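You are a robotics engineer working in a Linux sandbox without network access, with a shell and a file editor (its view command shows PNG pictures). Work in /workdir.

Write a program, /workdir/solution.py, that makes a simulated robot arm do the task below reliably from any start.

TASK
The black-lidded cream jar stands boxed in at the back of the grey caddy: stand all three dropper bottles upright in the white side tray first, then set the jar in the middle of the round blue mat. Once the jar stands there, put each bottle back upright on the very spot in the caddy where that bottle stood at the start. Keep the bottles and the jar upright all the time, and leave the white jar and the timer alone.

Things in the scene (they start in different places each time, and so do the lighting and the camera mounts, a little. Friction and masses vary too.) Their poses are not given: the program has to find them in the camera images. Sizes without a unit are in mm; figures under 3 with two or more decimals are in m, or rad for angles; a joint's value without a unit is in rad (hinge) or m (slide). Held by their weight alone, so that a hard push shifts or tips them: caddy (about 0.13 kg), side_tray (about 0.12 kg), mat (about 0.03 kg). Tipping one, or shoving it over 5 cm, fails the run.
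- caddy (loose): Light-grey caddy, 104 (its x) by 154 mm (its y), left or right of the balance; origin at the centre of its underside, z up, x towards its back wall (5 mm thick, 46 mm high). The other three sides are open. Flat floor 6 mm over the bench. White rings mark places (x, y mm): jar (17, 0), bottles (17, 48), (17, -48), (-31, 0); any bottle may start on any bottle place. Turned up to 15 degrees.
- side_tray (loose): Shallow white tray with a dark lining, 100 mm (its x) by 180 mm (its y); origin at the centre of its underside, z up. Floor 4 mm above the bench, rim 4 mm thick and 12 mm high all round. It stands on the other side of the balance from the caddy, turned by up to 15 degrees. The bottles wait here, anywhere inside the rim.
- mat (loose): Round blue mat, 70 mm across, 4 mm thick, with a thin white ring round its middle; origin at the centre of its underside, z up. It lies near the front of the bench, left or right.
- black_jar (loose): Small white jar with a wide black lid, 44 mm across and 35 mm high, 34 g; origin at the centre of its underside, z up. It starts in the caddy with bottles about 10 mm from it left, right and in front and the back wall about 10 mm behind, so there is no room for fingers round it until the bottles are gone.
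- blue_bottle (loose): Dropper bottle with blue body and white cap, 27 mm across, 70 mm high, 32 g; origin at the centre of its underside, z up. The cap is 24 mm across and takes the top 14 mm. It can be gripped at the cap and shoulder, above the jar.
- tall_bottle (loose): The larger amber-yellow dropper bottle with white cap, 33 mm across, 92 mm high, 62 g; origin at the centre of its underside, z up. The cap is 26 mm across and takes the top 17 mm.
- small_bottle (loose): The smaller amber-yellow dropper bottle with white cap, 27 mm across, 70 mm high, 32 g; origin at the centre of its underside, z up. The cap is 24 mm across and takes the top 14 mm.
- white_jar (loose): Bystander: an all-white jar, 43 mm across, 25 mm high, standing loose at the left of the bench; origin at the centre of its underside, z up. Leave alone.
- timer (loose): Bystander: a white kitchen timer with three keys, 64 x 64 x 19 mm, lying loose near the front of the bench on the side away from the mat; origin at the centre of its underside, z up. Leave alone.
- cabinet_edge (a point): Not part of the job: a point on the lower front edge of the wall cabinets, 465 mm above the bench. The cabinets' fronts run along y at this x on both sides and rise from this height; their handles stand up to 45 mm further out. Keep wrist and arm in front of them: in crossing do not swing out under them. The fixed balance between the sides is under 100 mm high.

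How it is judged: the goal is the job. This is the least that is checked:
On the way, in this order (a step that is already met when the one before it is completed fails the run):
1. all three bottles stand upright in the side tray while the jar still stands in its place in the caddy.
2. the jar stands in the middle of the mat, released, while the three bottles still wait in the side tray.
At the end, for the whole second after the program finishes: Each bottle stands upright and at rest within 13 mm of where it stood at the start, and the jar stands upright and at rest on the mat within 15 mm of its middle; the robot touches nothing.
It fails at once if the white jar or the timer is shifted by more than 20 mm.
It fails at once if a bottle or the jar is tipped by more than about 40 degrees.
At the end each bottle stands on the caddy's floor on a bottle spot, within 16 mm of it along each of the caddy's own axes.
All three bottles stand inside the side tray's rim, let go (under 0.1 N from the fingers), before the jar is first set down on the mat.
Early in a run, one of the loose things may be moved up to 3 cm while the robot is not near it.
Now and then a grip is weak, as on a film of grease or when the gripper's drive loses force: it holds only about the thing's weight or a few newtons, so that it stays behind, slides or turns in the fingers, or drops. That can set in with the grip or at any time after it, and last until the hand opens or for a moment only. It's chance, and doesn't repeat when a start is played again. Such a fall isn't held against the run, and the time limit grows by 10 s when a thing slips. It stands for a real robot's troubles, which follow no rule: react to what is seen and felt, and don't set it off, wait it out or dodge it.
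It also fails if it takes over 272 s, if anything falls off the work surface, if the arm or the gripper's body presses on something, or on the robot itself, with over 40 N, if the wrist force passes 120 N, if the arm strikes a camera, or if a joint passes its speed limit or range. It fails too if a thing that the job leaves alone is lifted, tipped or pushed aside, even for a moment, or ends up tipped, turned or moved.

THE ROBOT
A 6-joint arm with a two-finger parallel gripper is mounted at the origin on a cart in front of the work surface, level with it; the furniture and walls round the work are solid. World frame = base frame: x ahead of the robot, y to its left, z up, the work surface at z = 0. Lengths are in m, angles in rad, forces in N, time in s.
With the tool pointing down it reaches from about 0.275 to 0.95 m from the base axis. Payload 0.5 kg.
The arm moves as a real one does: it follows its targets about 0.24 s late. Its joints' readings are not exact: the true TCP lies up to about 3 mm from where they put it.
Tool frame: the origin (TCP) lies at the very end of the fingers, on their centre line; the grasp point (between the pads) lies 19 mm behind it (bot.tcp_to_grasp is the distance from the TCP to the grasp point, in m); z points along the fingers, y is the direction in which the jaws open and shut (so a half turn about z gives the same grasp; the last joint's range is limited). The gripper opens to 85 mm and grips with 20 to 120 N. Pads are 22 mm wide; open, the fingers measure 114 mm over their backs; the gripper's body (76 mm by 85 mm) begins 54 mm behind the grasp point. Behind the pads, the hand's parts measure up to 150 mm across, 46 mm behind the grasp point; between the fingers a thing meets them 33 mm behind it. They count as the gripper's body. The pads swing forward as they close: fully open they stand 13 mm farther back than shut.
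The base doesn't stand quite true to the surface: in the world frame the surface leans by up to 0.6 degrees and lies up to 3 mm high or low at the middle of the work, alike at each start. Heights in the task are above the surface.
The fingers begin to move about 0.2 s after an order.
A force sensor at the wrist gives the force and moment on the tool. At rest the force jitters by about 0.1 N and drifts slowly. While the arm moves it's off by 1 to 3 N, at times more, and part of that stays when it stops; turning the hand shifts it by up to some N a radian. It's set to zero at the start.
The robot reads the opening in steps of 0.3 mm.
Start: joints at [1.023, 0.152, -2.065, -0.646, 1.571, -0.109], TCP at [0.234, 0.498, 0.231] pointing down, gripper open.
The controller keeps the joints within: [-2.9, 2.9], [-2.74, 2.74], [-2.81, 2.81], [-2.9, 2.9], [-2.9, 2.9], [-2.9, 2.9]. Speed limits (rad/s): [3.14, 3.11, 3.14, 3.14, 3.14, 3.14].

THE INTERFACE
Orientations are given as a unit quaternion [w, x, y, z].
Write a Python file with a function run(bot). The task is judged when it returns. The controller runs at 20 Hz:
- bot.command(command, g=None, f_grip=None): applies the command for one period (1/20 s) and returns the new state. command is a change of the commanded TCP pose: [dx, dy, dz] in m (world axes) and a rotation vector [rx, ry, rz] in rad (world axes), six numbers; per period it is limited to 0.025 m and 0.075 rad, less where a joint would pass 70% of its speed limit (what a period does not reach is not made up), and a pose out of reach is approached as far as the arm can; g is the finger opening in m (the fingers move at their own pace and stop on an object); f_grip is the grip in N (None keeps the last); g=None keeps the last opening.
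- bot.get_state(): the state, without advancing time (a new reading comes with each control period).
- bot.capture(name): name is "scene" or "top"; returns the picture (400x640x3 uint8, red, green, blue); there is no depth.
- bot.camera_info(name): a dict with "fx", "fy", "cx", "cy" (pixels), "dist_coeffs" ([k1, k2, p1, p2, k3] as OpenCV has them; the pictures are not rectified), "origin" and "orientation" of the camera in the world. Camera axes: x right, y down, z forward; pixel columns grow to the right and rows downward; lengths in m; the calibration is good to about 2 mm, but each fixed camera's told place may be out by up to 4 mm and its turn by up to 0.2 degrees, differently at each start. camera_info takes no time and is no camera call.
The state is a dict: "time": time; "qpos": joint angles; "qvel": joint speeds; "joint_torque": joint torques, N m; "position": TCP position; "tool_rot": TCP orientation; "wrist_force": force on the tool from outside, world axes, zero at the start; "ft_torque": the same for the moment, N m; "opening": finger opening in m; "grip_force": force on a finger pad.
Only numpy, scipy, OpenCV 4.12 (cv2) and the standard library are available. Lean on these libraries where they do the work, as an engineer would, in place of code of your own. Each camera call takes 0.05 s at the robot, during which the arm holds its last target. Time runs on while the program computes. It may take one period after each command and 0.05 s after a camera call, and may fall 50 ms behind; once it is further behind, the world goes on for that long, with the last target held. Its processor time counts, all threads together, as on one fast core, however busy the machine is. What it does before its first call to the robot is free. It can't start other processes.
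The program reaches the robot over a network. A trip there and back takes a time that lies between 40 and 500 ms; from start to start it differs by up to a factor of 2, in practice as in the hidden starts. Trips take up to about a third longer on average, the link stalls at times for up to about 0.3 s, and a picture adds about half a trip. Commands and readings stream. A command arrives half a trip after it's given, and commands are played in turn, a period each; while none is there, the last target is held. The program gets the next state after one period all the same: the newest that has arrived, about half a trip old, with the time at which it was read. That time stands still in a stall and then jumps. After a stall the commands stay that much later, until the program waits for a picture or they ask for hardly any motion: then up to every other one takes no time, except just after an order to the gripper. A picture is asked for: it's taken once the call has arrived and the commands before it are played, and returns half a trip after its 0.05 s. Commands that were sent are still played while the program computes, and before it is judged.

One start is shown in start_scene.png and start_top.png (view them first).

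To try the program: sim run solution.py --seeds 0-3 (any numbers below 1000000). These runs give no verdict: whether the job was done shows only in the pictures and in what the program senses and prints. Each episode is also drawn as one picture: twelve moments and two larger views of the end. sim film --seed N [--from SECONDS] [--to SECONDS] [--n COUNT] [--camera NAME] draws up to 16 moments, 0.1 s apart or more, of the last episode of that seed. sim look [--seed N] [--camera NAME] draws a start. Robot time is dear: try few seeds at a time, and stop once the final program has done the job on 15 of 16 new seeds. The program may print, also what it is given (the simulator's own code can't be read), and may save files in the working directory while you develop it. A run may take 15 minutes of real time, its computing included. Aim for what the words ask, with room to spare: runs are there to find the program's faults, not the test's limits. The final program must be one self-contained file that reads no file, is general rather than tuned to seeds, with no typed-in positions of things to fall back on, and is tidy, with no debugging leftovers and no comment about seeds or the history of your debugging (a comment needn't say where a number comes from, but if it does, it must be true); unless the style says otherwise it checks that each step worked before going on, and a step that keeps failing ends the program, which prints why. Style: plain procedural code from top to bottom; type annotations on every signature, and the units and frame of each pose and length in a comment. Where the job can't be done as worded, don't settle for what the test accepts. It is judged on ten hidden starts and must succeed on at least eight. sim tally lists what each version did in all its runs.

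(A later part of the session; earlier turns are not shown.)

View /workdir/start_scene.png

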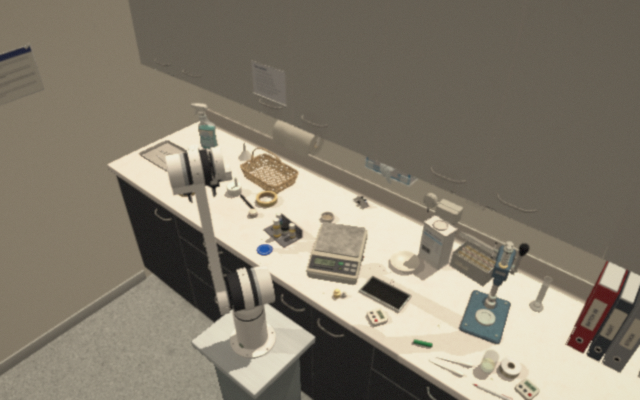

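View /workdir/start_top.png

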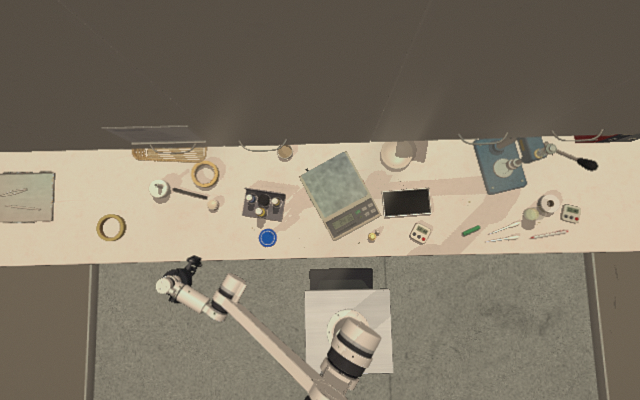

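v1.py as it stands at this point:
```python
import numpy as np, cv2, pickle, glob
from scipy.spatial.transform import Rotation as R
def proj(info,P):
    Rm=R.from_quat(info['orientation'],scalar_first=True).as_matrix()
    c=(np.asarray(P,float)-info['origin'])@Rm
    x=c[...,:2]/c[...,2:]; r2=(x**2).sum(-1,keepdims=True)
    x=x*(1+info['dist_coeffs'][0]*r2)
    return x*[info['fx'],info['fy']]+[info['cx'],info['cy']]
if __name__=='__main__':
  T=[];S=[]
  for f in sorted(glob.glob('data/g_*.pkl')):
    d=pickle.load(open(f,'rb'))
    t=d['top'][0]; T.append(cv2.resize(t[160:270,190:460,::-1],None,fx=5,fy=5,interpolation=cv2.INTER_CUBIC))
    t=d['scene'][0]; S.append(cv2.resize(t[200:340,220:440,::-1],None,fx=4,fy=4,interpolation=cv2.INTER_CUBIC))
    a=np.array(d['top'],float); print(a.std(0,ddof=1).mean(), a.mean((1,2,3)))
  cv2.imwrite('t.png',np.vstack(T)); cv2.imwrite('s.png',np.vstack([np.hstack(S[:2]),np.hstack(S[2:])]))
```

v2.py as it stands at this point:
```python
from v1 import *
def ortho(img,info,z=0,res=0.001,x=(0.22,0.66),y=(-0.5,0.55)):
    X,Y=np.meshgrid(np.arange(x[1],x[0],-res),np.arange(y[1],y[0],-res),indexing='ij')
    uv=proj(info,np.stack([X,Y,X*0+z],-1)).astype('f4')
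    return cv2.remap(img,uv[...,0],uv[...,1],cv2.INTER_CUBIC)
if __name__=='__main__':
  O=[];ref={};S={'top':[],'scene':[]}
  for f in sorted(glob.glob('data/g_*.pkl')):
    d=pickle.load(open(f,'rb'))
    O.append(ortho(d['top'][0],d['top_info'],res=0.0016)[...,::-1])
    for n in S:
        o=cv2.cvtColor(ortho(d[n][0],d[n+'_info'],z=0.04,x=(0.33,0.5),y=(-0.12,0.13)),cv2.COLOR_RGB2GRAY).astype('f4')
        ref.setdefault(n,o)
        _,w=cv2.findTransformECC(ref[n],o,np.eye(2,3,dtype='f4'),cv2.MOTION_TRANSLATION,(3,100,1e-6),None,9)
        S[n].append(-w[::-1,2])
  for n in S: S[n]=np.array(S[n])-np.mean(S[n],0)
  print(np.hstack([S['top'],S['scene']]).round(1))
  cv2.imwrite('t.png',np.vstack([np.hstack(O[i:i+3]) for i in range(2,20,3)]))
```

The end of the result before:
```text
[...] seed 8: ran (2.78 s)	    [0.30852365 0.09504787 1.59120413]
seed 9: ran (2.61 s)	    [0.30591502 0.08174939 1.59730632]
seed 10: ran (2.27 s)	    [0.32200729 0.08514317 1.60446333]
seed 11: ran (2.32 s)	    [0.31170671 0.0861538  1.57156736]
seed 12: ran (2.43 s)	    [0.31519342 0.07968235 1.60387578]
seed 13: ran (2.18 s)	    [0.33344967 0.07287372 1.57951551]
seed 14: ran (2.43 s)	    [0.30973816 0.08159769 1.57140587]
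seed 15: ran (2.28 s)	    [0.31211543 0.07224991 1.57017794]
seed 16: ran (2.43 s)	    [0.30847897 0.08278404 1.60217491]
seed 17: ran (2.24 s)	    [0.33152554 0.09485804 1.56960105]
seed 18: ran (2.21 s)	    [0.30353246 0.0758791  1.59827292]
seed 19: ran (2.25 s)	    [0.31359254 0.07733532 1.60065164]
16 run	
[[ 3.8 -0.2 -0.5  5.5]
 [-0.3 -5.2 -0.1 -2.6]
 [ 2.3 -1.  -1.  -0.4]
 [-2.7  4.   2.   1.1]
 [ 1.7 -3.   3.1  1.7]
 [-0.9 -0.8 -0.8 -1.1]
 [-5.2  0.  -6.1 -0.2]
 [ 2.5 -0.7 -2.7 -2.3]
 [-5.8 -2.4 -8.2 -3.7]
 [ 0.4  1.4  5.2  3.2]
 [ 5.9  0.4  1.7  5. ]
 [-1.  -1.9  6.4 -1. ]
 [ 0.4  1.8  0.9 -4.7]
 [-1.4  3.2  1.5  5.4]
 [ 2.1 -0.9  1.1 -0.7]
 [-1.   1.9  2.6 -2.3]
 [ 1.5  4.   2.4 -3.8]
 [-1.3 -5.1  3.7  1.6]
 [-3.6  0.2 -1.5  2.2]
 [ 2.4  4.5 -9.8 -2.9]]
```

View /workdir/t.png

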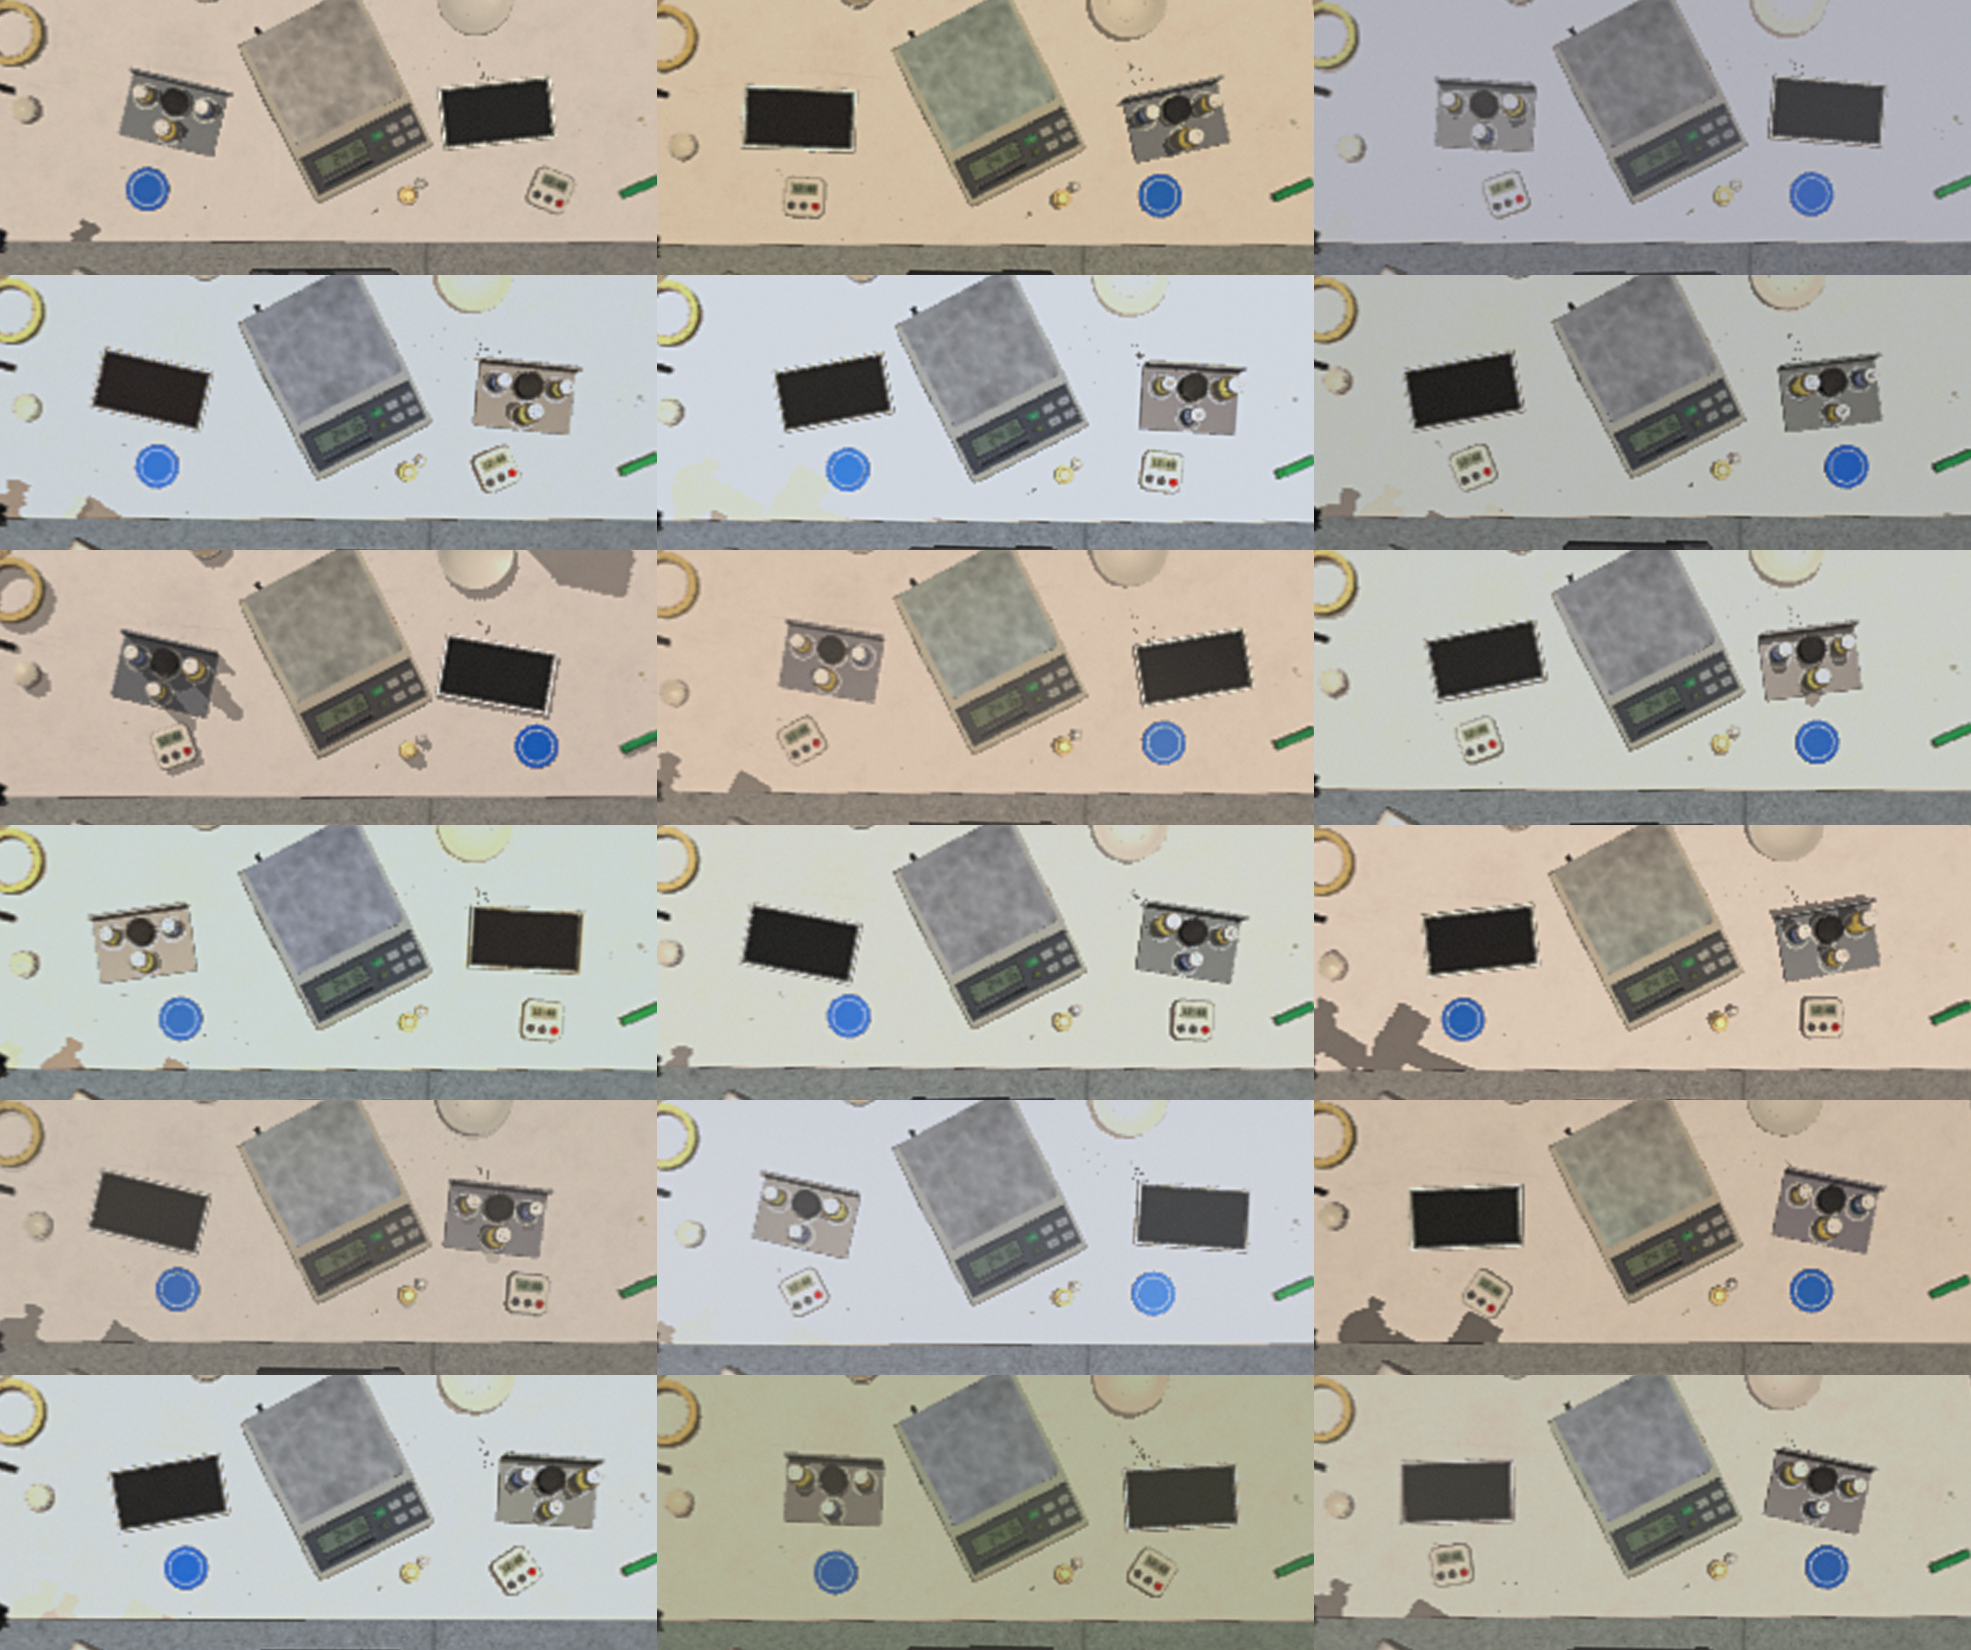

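```bash
cd /workdir; cat > ex1.py <<'E'
import numpy as np, cv2, pickle, time
from scipy.spatial.transform import Rotation as R
def down(yaw,tilt=0): return R.from_euler('y',-tilt)*R.from_euler('z',yaw)*R.from_euler('x',np.pi)
def run(bot):
    s=bot.get_state(); C={'p':s['position'].copy(),'r':R.from_quat(s['tool_rot'],scalar_first=True)}
    log=[]; shots=[]
    def step(p,r,g=None):
        s=bot.command(np.r_[p-C['p'],(r*C['r'].inv()).as_rotvec()],g); C['p']=p.copy();C['r']=r
        log.append((p.copy(),s)); return s
    def mv(p,r,g=None,v=0.25):
        p=np.array(p,float);p0=C['p'];r0=C['r'];w=(r*r0.inv()).as_rotvec()
        n=int(max(np.linalg.norm(p-p0)/v,np.linalg.norm(w)/0.8,0.3)*1.5*20)
        for i in range(1,n+1):
            u=i/n;u=u*u*(3-2*u); step(p0+(p-p0)*u,R.from_rotvec(w*u)*r0,g)
    def wait(t,g=None):
        for i in range(int(t*20)): s=step(C['p'],C['r'],g)
        return s
    def shot():
        s=wait(1.0); print(round(s['time'],2),(s['position']-C['p']).round(4),(R.from_quat(s['tool_rot'],scalar_first=True)*C['r'].inv()).as_rotvec().round(4),s['qpos'].round(2),s['wrist_force'].round(2),s['opening'])
        shots.append((bot.capture('top'),bot.capture('scene'),bot.get_state()))
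    def touch():
        f0=wait(1.0)['wrist_force']
        for i in range(200):
            s=step(C['p']-[0,0,0.0002],C['r'])
            if s['wrist_force'][2]-f0[2]>4: break
        print('touch',s['position'],C['p']); s=wait(0.8); print(s['position'],s['wrist_force']-f0)
    shot()
    mv([0.36,0.42,0.13],down(0,0.8),0.04); shot()
    wait(0.5,0.0); shot()
    mv([0.36,0.42,0.13],down(0),0.0); shot()
    mv([0.33,0.42,0.012],down(0),0.0); touch()
    mv([0.36,0.40,0.18],down(0),0.05)
    mv([0.33,0.27,0.18],down(np.pi/2)); shot()
    mv([0.47,0.27,0.18],down(np.pi/2)); shot()
    mv([0.47,-0.24,0.18],down(np.pi/2)); shot()
    mv([0.33,-0.24,0.18],down(np.pi/2)); shot()
    mv([0.45,-0.40,0.13],down(0,0.8),0.04); shot()
    mv([0.45,-0.40,0.13],down(0),0.0); shot()
    mv([0.45,-0.40,0.012],down(0),0.0); touch()
    mv([0.45,-0.40,0.1],down(0),0.0)
    pickle.dump((log,shots,bot.camera_info('top'),bot.camera_info('scene')),open('data/ex1.pkl','wb'))
E
sim run ex1.py --seeds 0; ls pics
cat > v3.py <<'E'
from v1 import *
log,shots,it,isc=pickle.load(open('data/ex1.pkl','rb'))
rows=[]
for t,sc,s in shots:
    r=[]
    for im,inf in((t,it),(sc,isc)):
        uv=proj(inf,s['position']); c=np.round(uv).astype(int)
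        cr=cv2.resize(im[c[1]-45:c[1]+45,c[0]-55:c[0]+55,::-1],None,fx=4,fy=4,interpolation=cv2.INTER_CUBIC)
        q=(uv-c+[55.5,45.5])*4; cv2.circle(cr,tuple(q.astype(int)),2,(0,0,255),-1); r.append(cr)
    rows.append(np.hstack(r))
cv2.imwrite('t.png',np.vstack([np.hstack(rows[i:i+2]) for i in range(0,10,2)]))
E
python3 v3.py
```

View /workdir/t.png

```text
seed 0: ran (55.35 s)
  peaks (forces smoothed over 0.04 s; joint_speed as a share of its limit): {'wrist_N': 64.66, 'joint_speed': 0.32}
  printed:
    0.74 [-0. -0. -0.] [-0. -0. -0.] [ 1.02  0.15 -2.07 -0.65  1.57 -0.11] [ 0.09  0.09 -0.15] 0.085412
    5.67 [0.0001 0.0006 0.0012] [-0.0002 -0.0012  0.0013] [ 0.99  0.65 -2.33 -1.92  0.93  0.81] [ 1.93 -2.59  2.81] 0.040086000000000004
    8.78 [0.0002 0.0004 0.0007] [-0.0001 -0.0018 -0.0002] [ 0.99  0.65 -2.33 -1.93  0.93  0.81] [ 2.3  -2.56  2.34] 0.0
    12.63 [0.0001 0.0003 0.0001] [-0.0009 -0.0034 -0.0004] [ 0.76  0.35 -2.15 -0.93  1.57  0.76] [ 2.67 -2.23  0.23] 0.0
    touch [0.33028043 0.42047176 0.00210301] [ 0.33   0.42  -0.002]
    [0.33037026 0.42075501 0.00190931] [-24.31242115 -28.27768021  51.70231853]
    25.1 [0.0004 0.0006 0.0007] [ 0.0015 -0.0003 -0.0015] [ 0.54 -0.02 -2.42 -0.83  1.57 -1.02] [-1.79 -0.07 -0.19] 0.050042
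    28.27 [-0.0015  0.0005  0.001 ] [ 0.0023 -0.0011  0.    ] [ 0.41  0.22 -2.14 -0.79  1.57 -1.16] [-2.06  0.02 -0.21] 0.050042
    33.9 [0.0003 0.001  0.0007] [ 0.0017 -0.0004  0.0003] [-0.58  0.2  -2.17 -0.8   1.57 -2.16] [-1.46 -0.04  0.25] 0.050042
    37.17 [0.001  0.0004 0.0005] [0.0025 0.0001 0.0004] [-0.77 -0.06 -2.46 -0.83  1.57 -2.35] [-1.62  0.    0.11] 0.050042
    42.71 [-0.0002  0.0001  0.0009] [-0.0009 -0.0016 -0.0003] [-1.05  0.65 -2.26 -1.81  2.24 -0.88] [ 2.01 -2.66  2.91] 0.040086000000000004
    46.55 [0.0002 0.0005 0.0003] [ 0.0002 -0.0036  0.0001] [-0.83  0.43 -2.02 -0.87  1.57 -0.83] [ 2.77 -2.44  0.06] 0.0
    touch [ 0.4496106  -0.39893519  0.00476913] [ 0.45   -0.4     0.0016]
    [ 0.44971475 -0.3990912   0.00456202] [-21.59152285  20.55483379  36.15897384]
seed 0 drawn, picture: /workdir/pics/film_21_0.png
1 run
film_21_0.png
```

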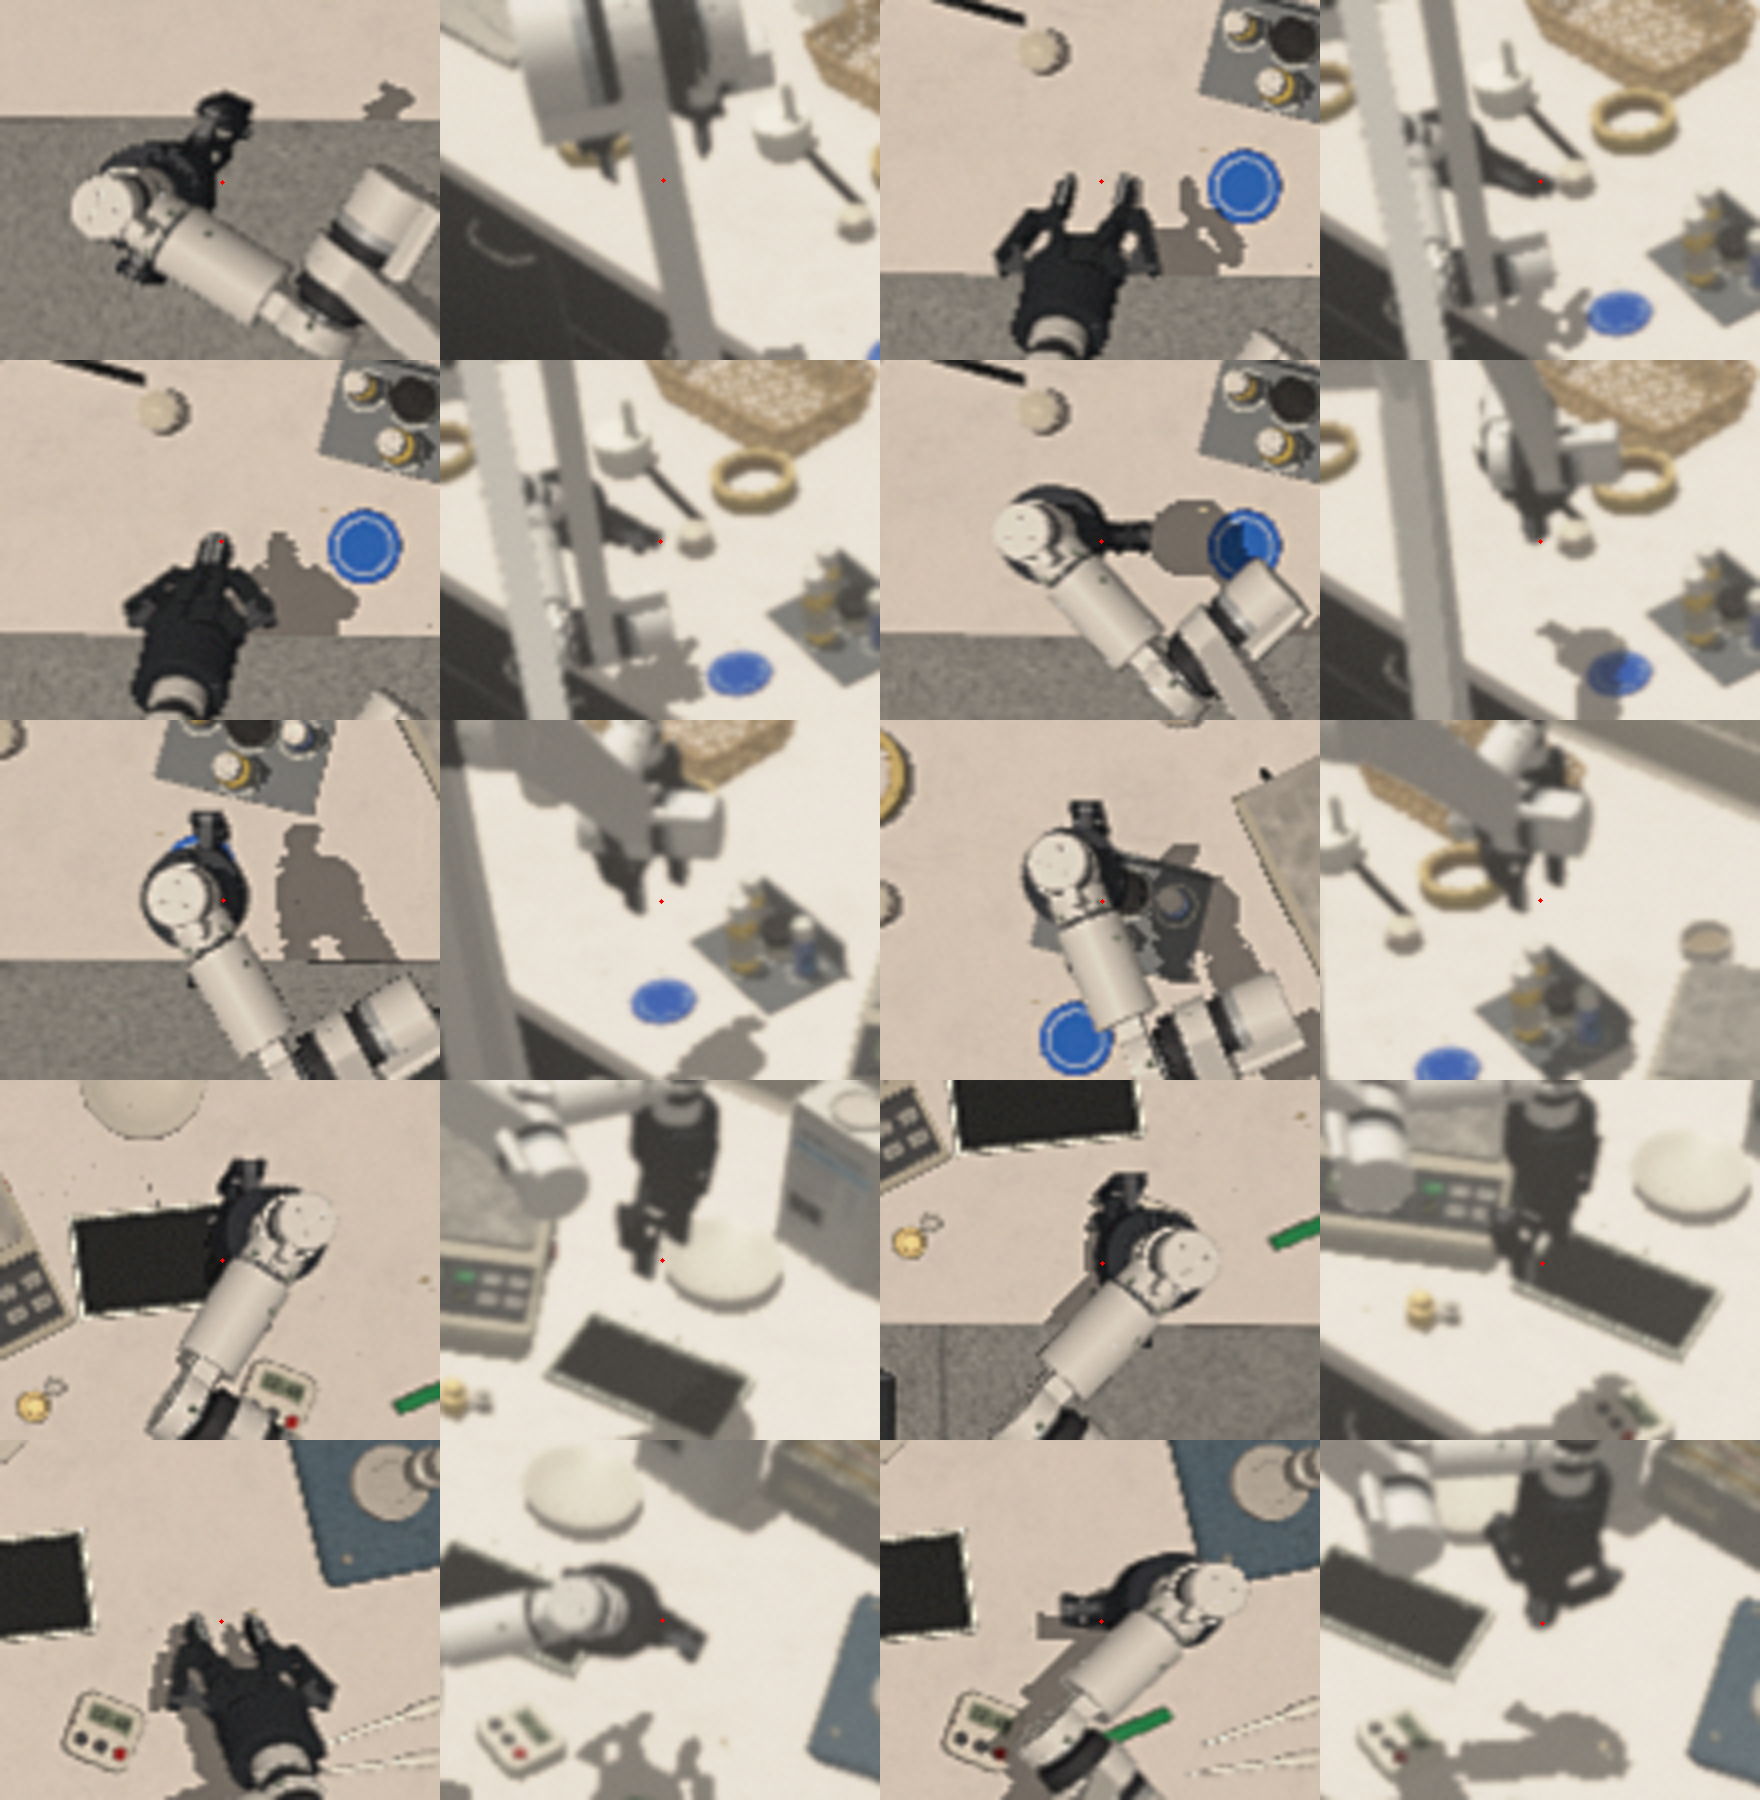

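```bash
cd /workdir; cat > v4.py <<'E'
from v2 import *
O=[];S=[]
for f in sorted(glob.glob('data/g_*.pkl')):
    d=pickle.load(open(f,'rb'))
    o=ortho(d['top'][0],d['top_info'],z=0.04,res=0.002,x=(0.39,0.55),y=(-0.36,0.4)).astype('f4')
    g=o.mean(2); dk=cv2.blur((g<0.35*np.percentile(g,80)).astype('f4'),(15,15))-2*cv2.blur((g<0.35*np.percentile(g,80)).astype('f4'),(45,45))
    dk[:,130:260]=0
    r,c=np.unravel_index(dk.argmax(),dk.shape); x=0.55-r*.002;y=0.4-c*.002
    uv=proj(d['top_info'],[x-0.015,y,0.04]).astype(int)
    O.append(cv2.resize(d['top'][0][uv[1]-20:uv[1]+20,uv[0]-26:uv[0]+26,::-1],None,fx=7,fy=7,interpolation=cv2.INTER_CUBIC))
    uv=proj(d['scene_info'],[x-0.015,y,0.04]).astype(int)
    S.append(cv2.resize(d['scene'][0][uv[1]-24:uv[1]+24,uv[0]-26:uv[0]+26,::-1],None,fx=7,fy=7,interpolation=cv2.INTER_CUBIC))
cv2.imwrite('t.png',np.vstack([np.hstack(O[i:i+5]) for i in range(0,20,5)]))
cv2.imwrite('s.png',np.vstack([np.hstack(S[i:i+5]) for i in range(0,20,5)]))
E
python3 v4.py
```

View /workdir/t.png

View /workdir/s.png

View /workdir/pics/film_21_0.png

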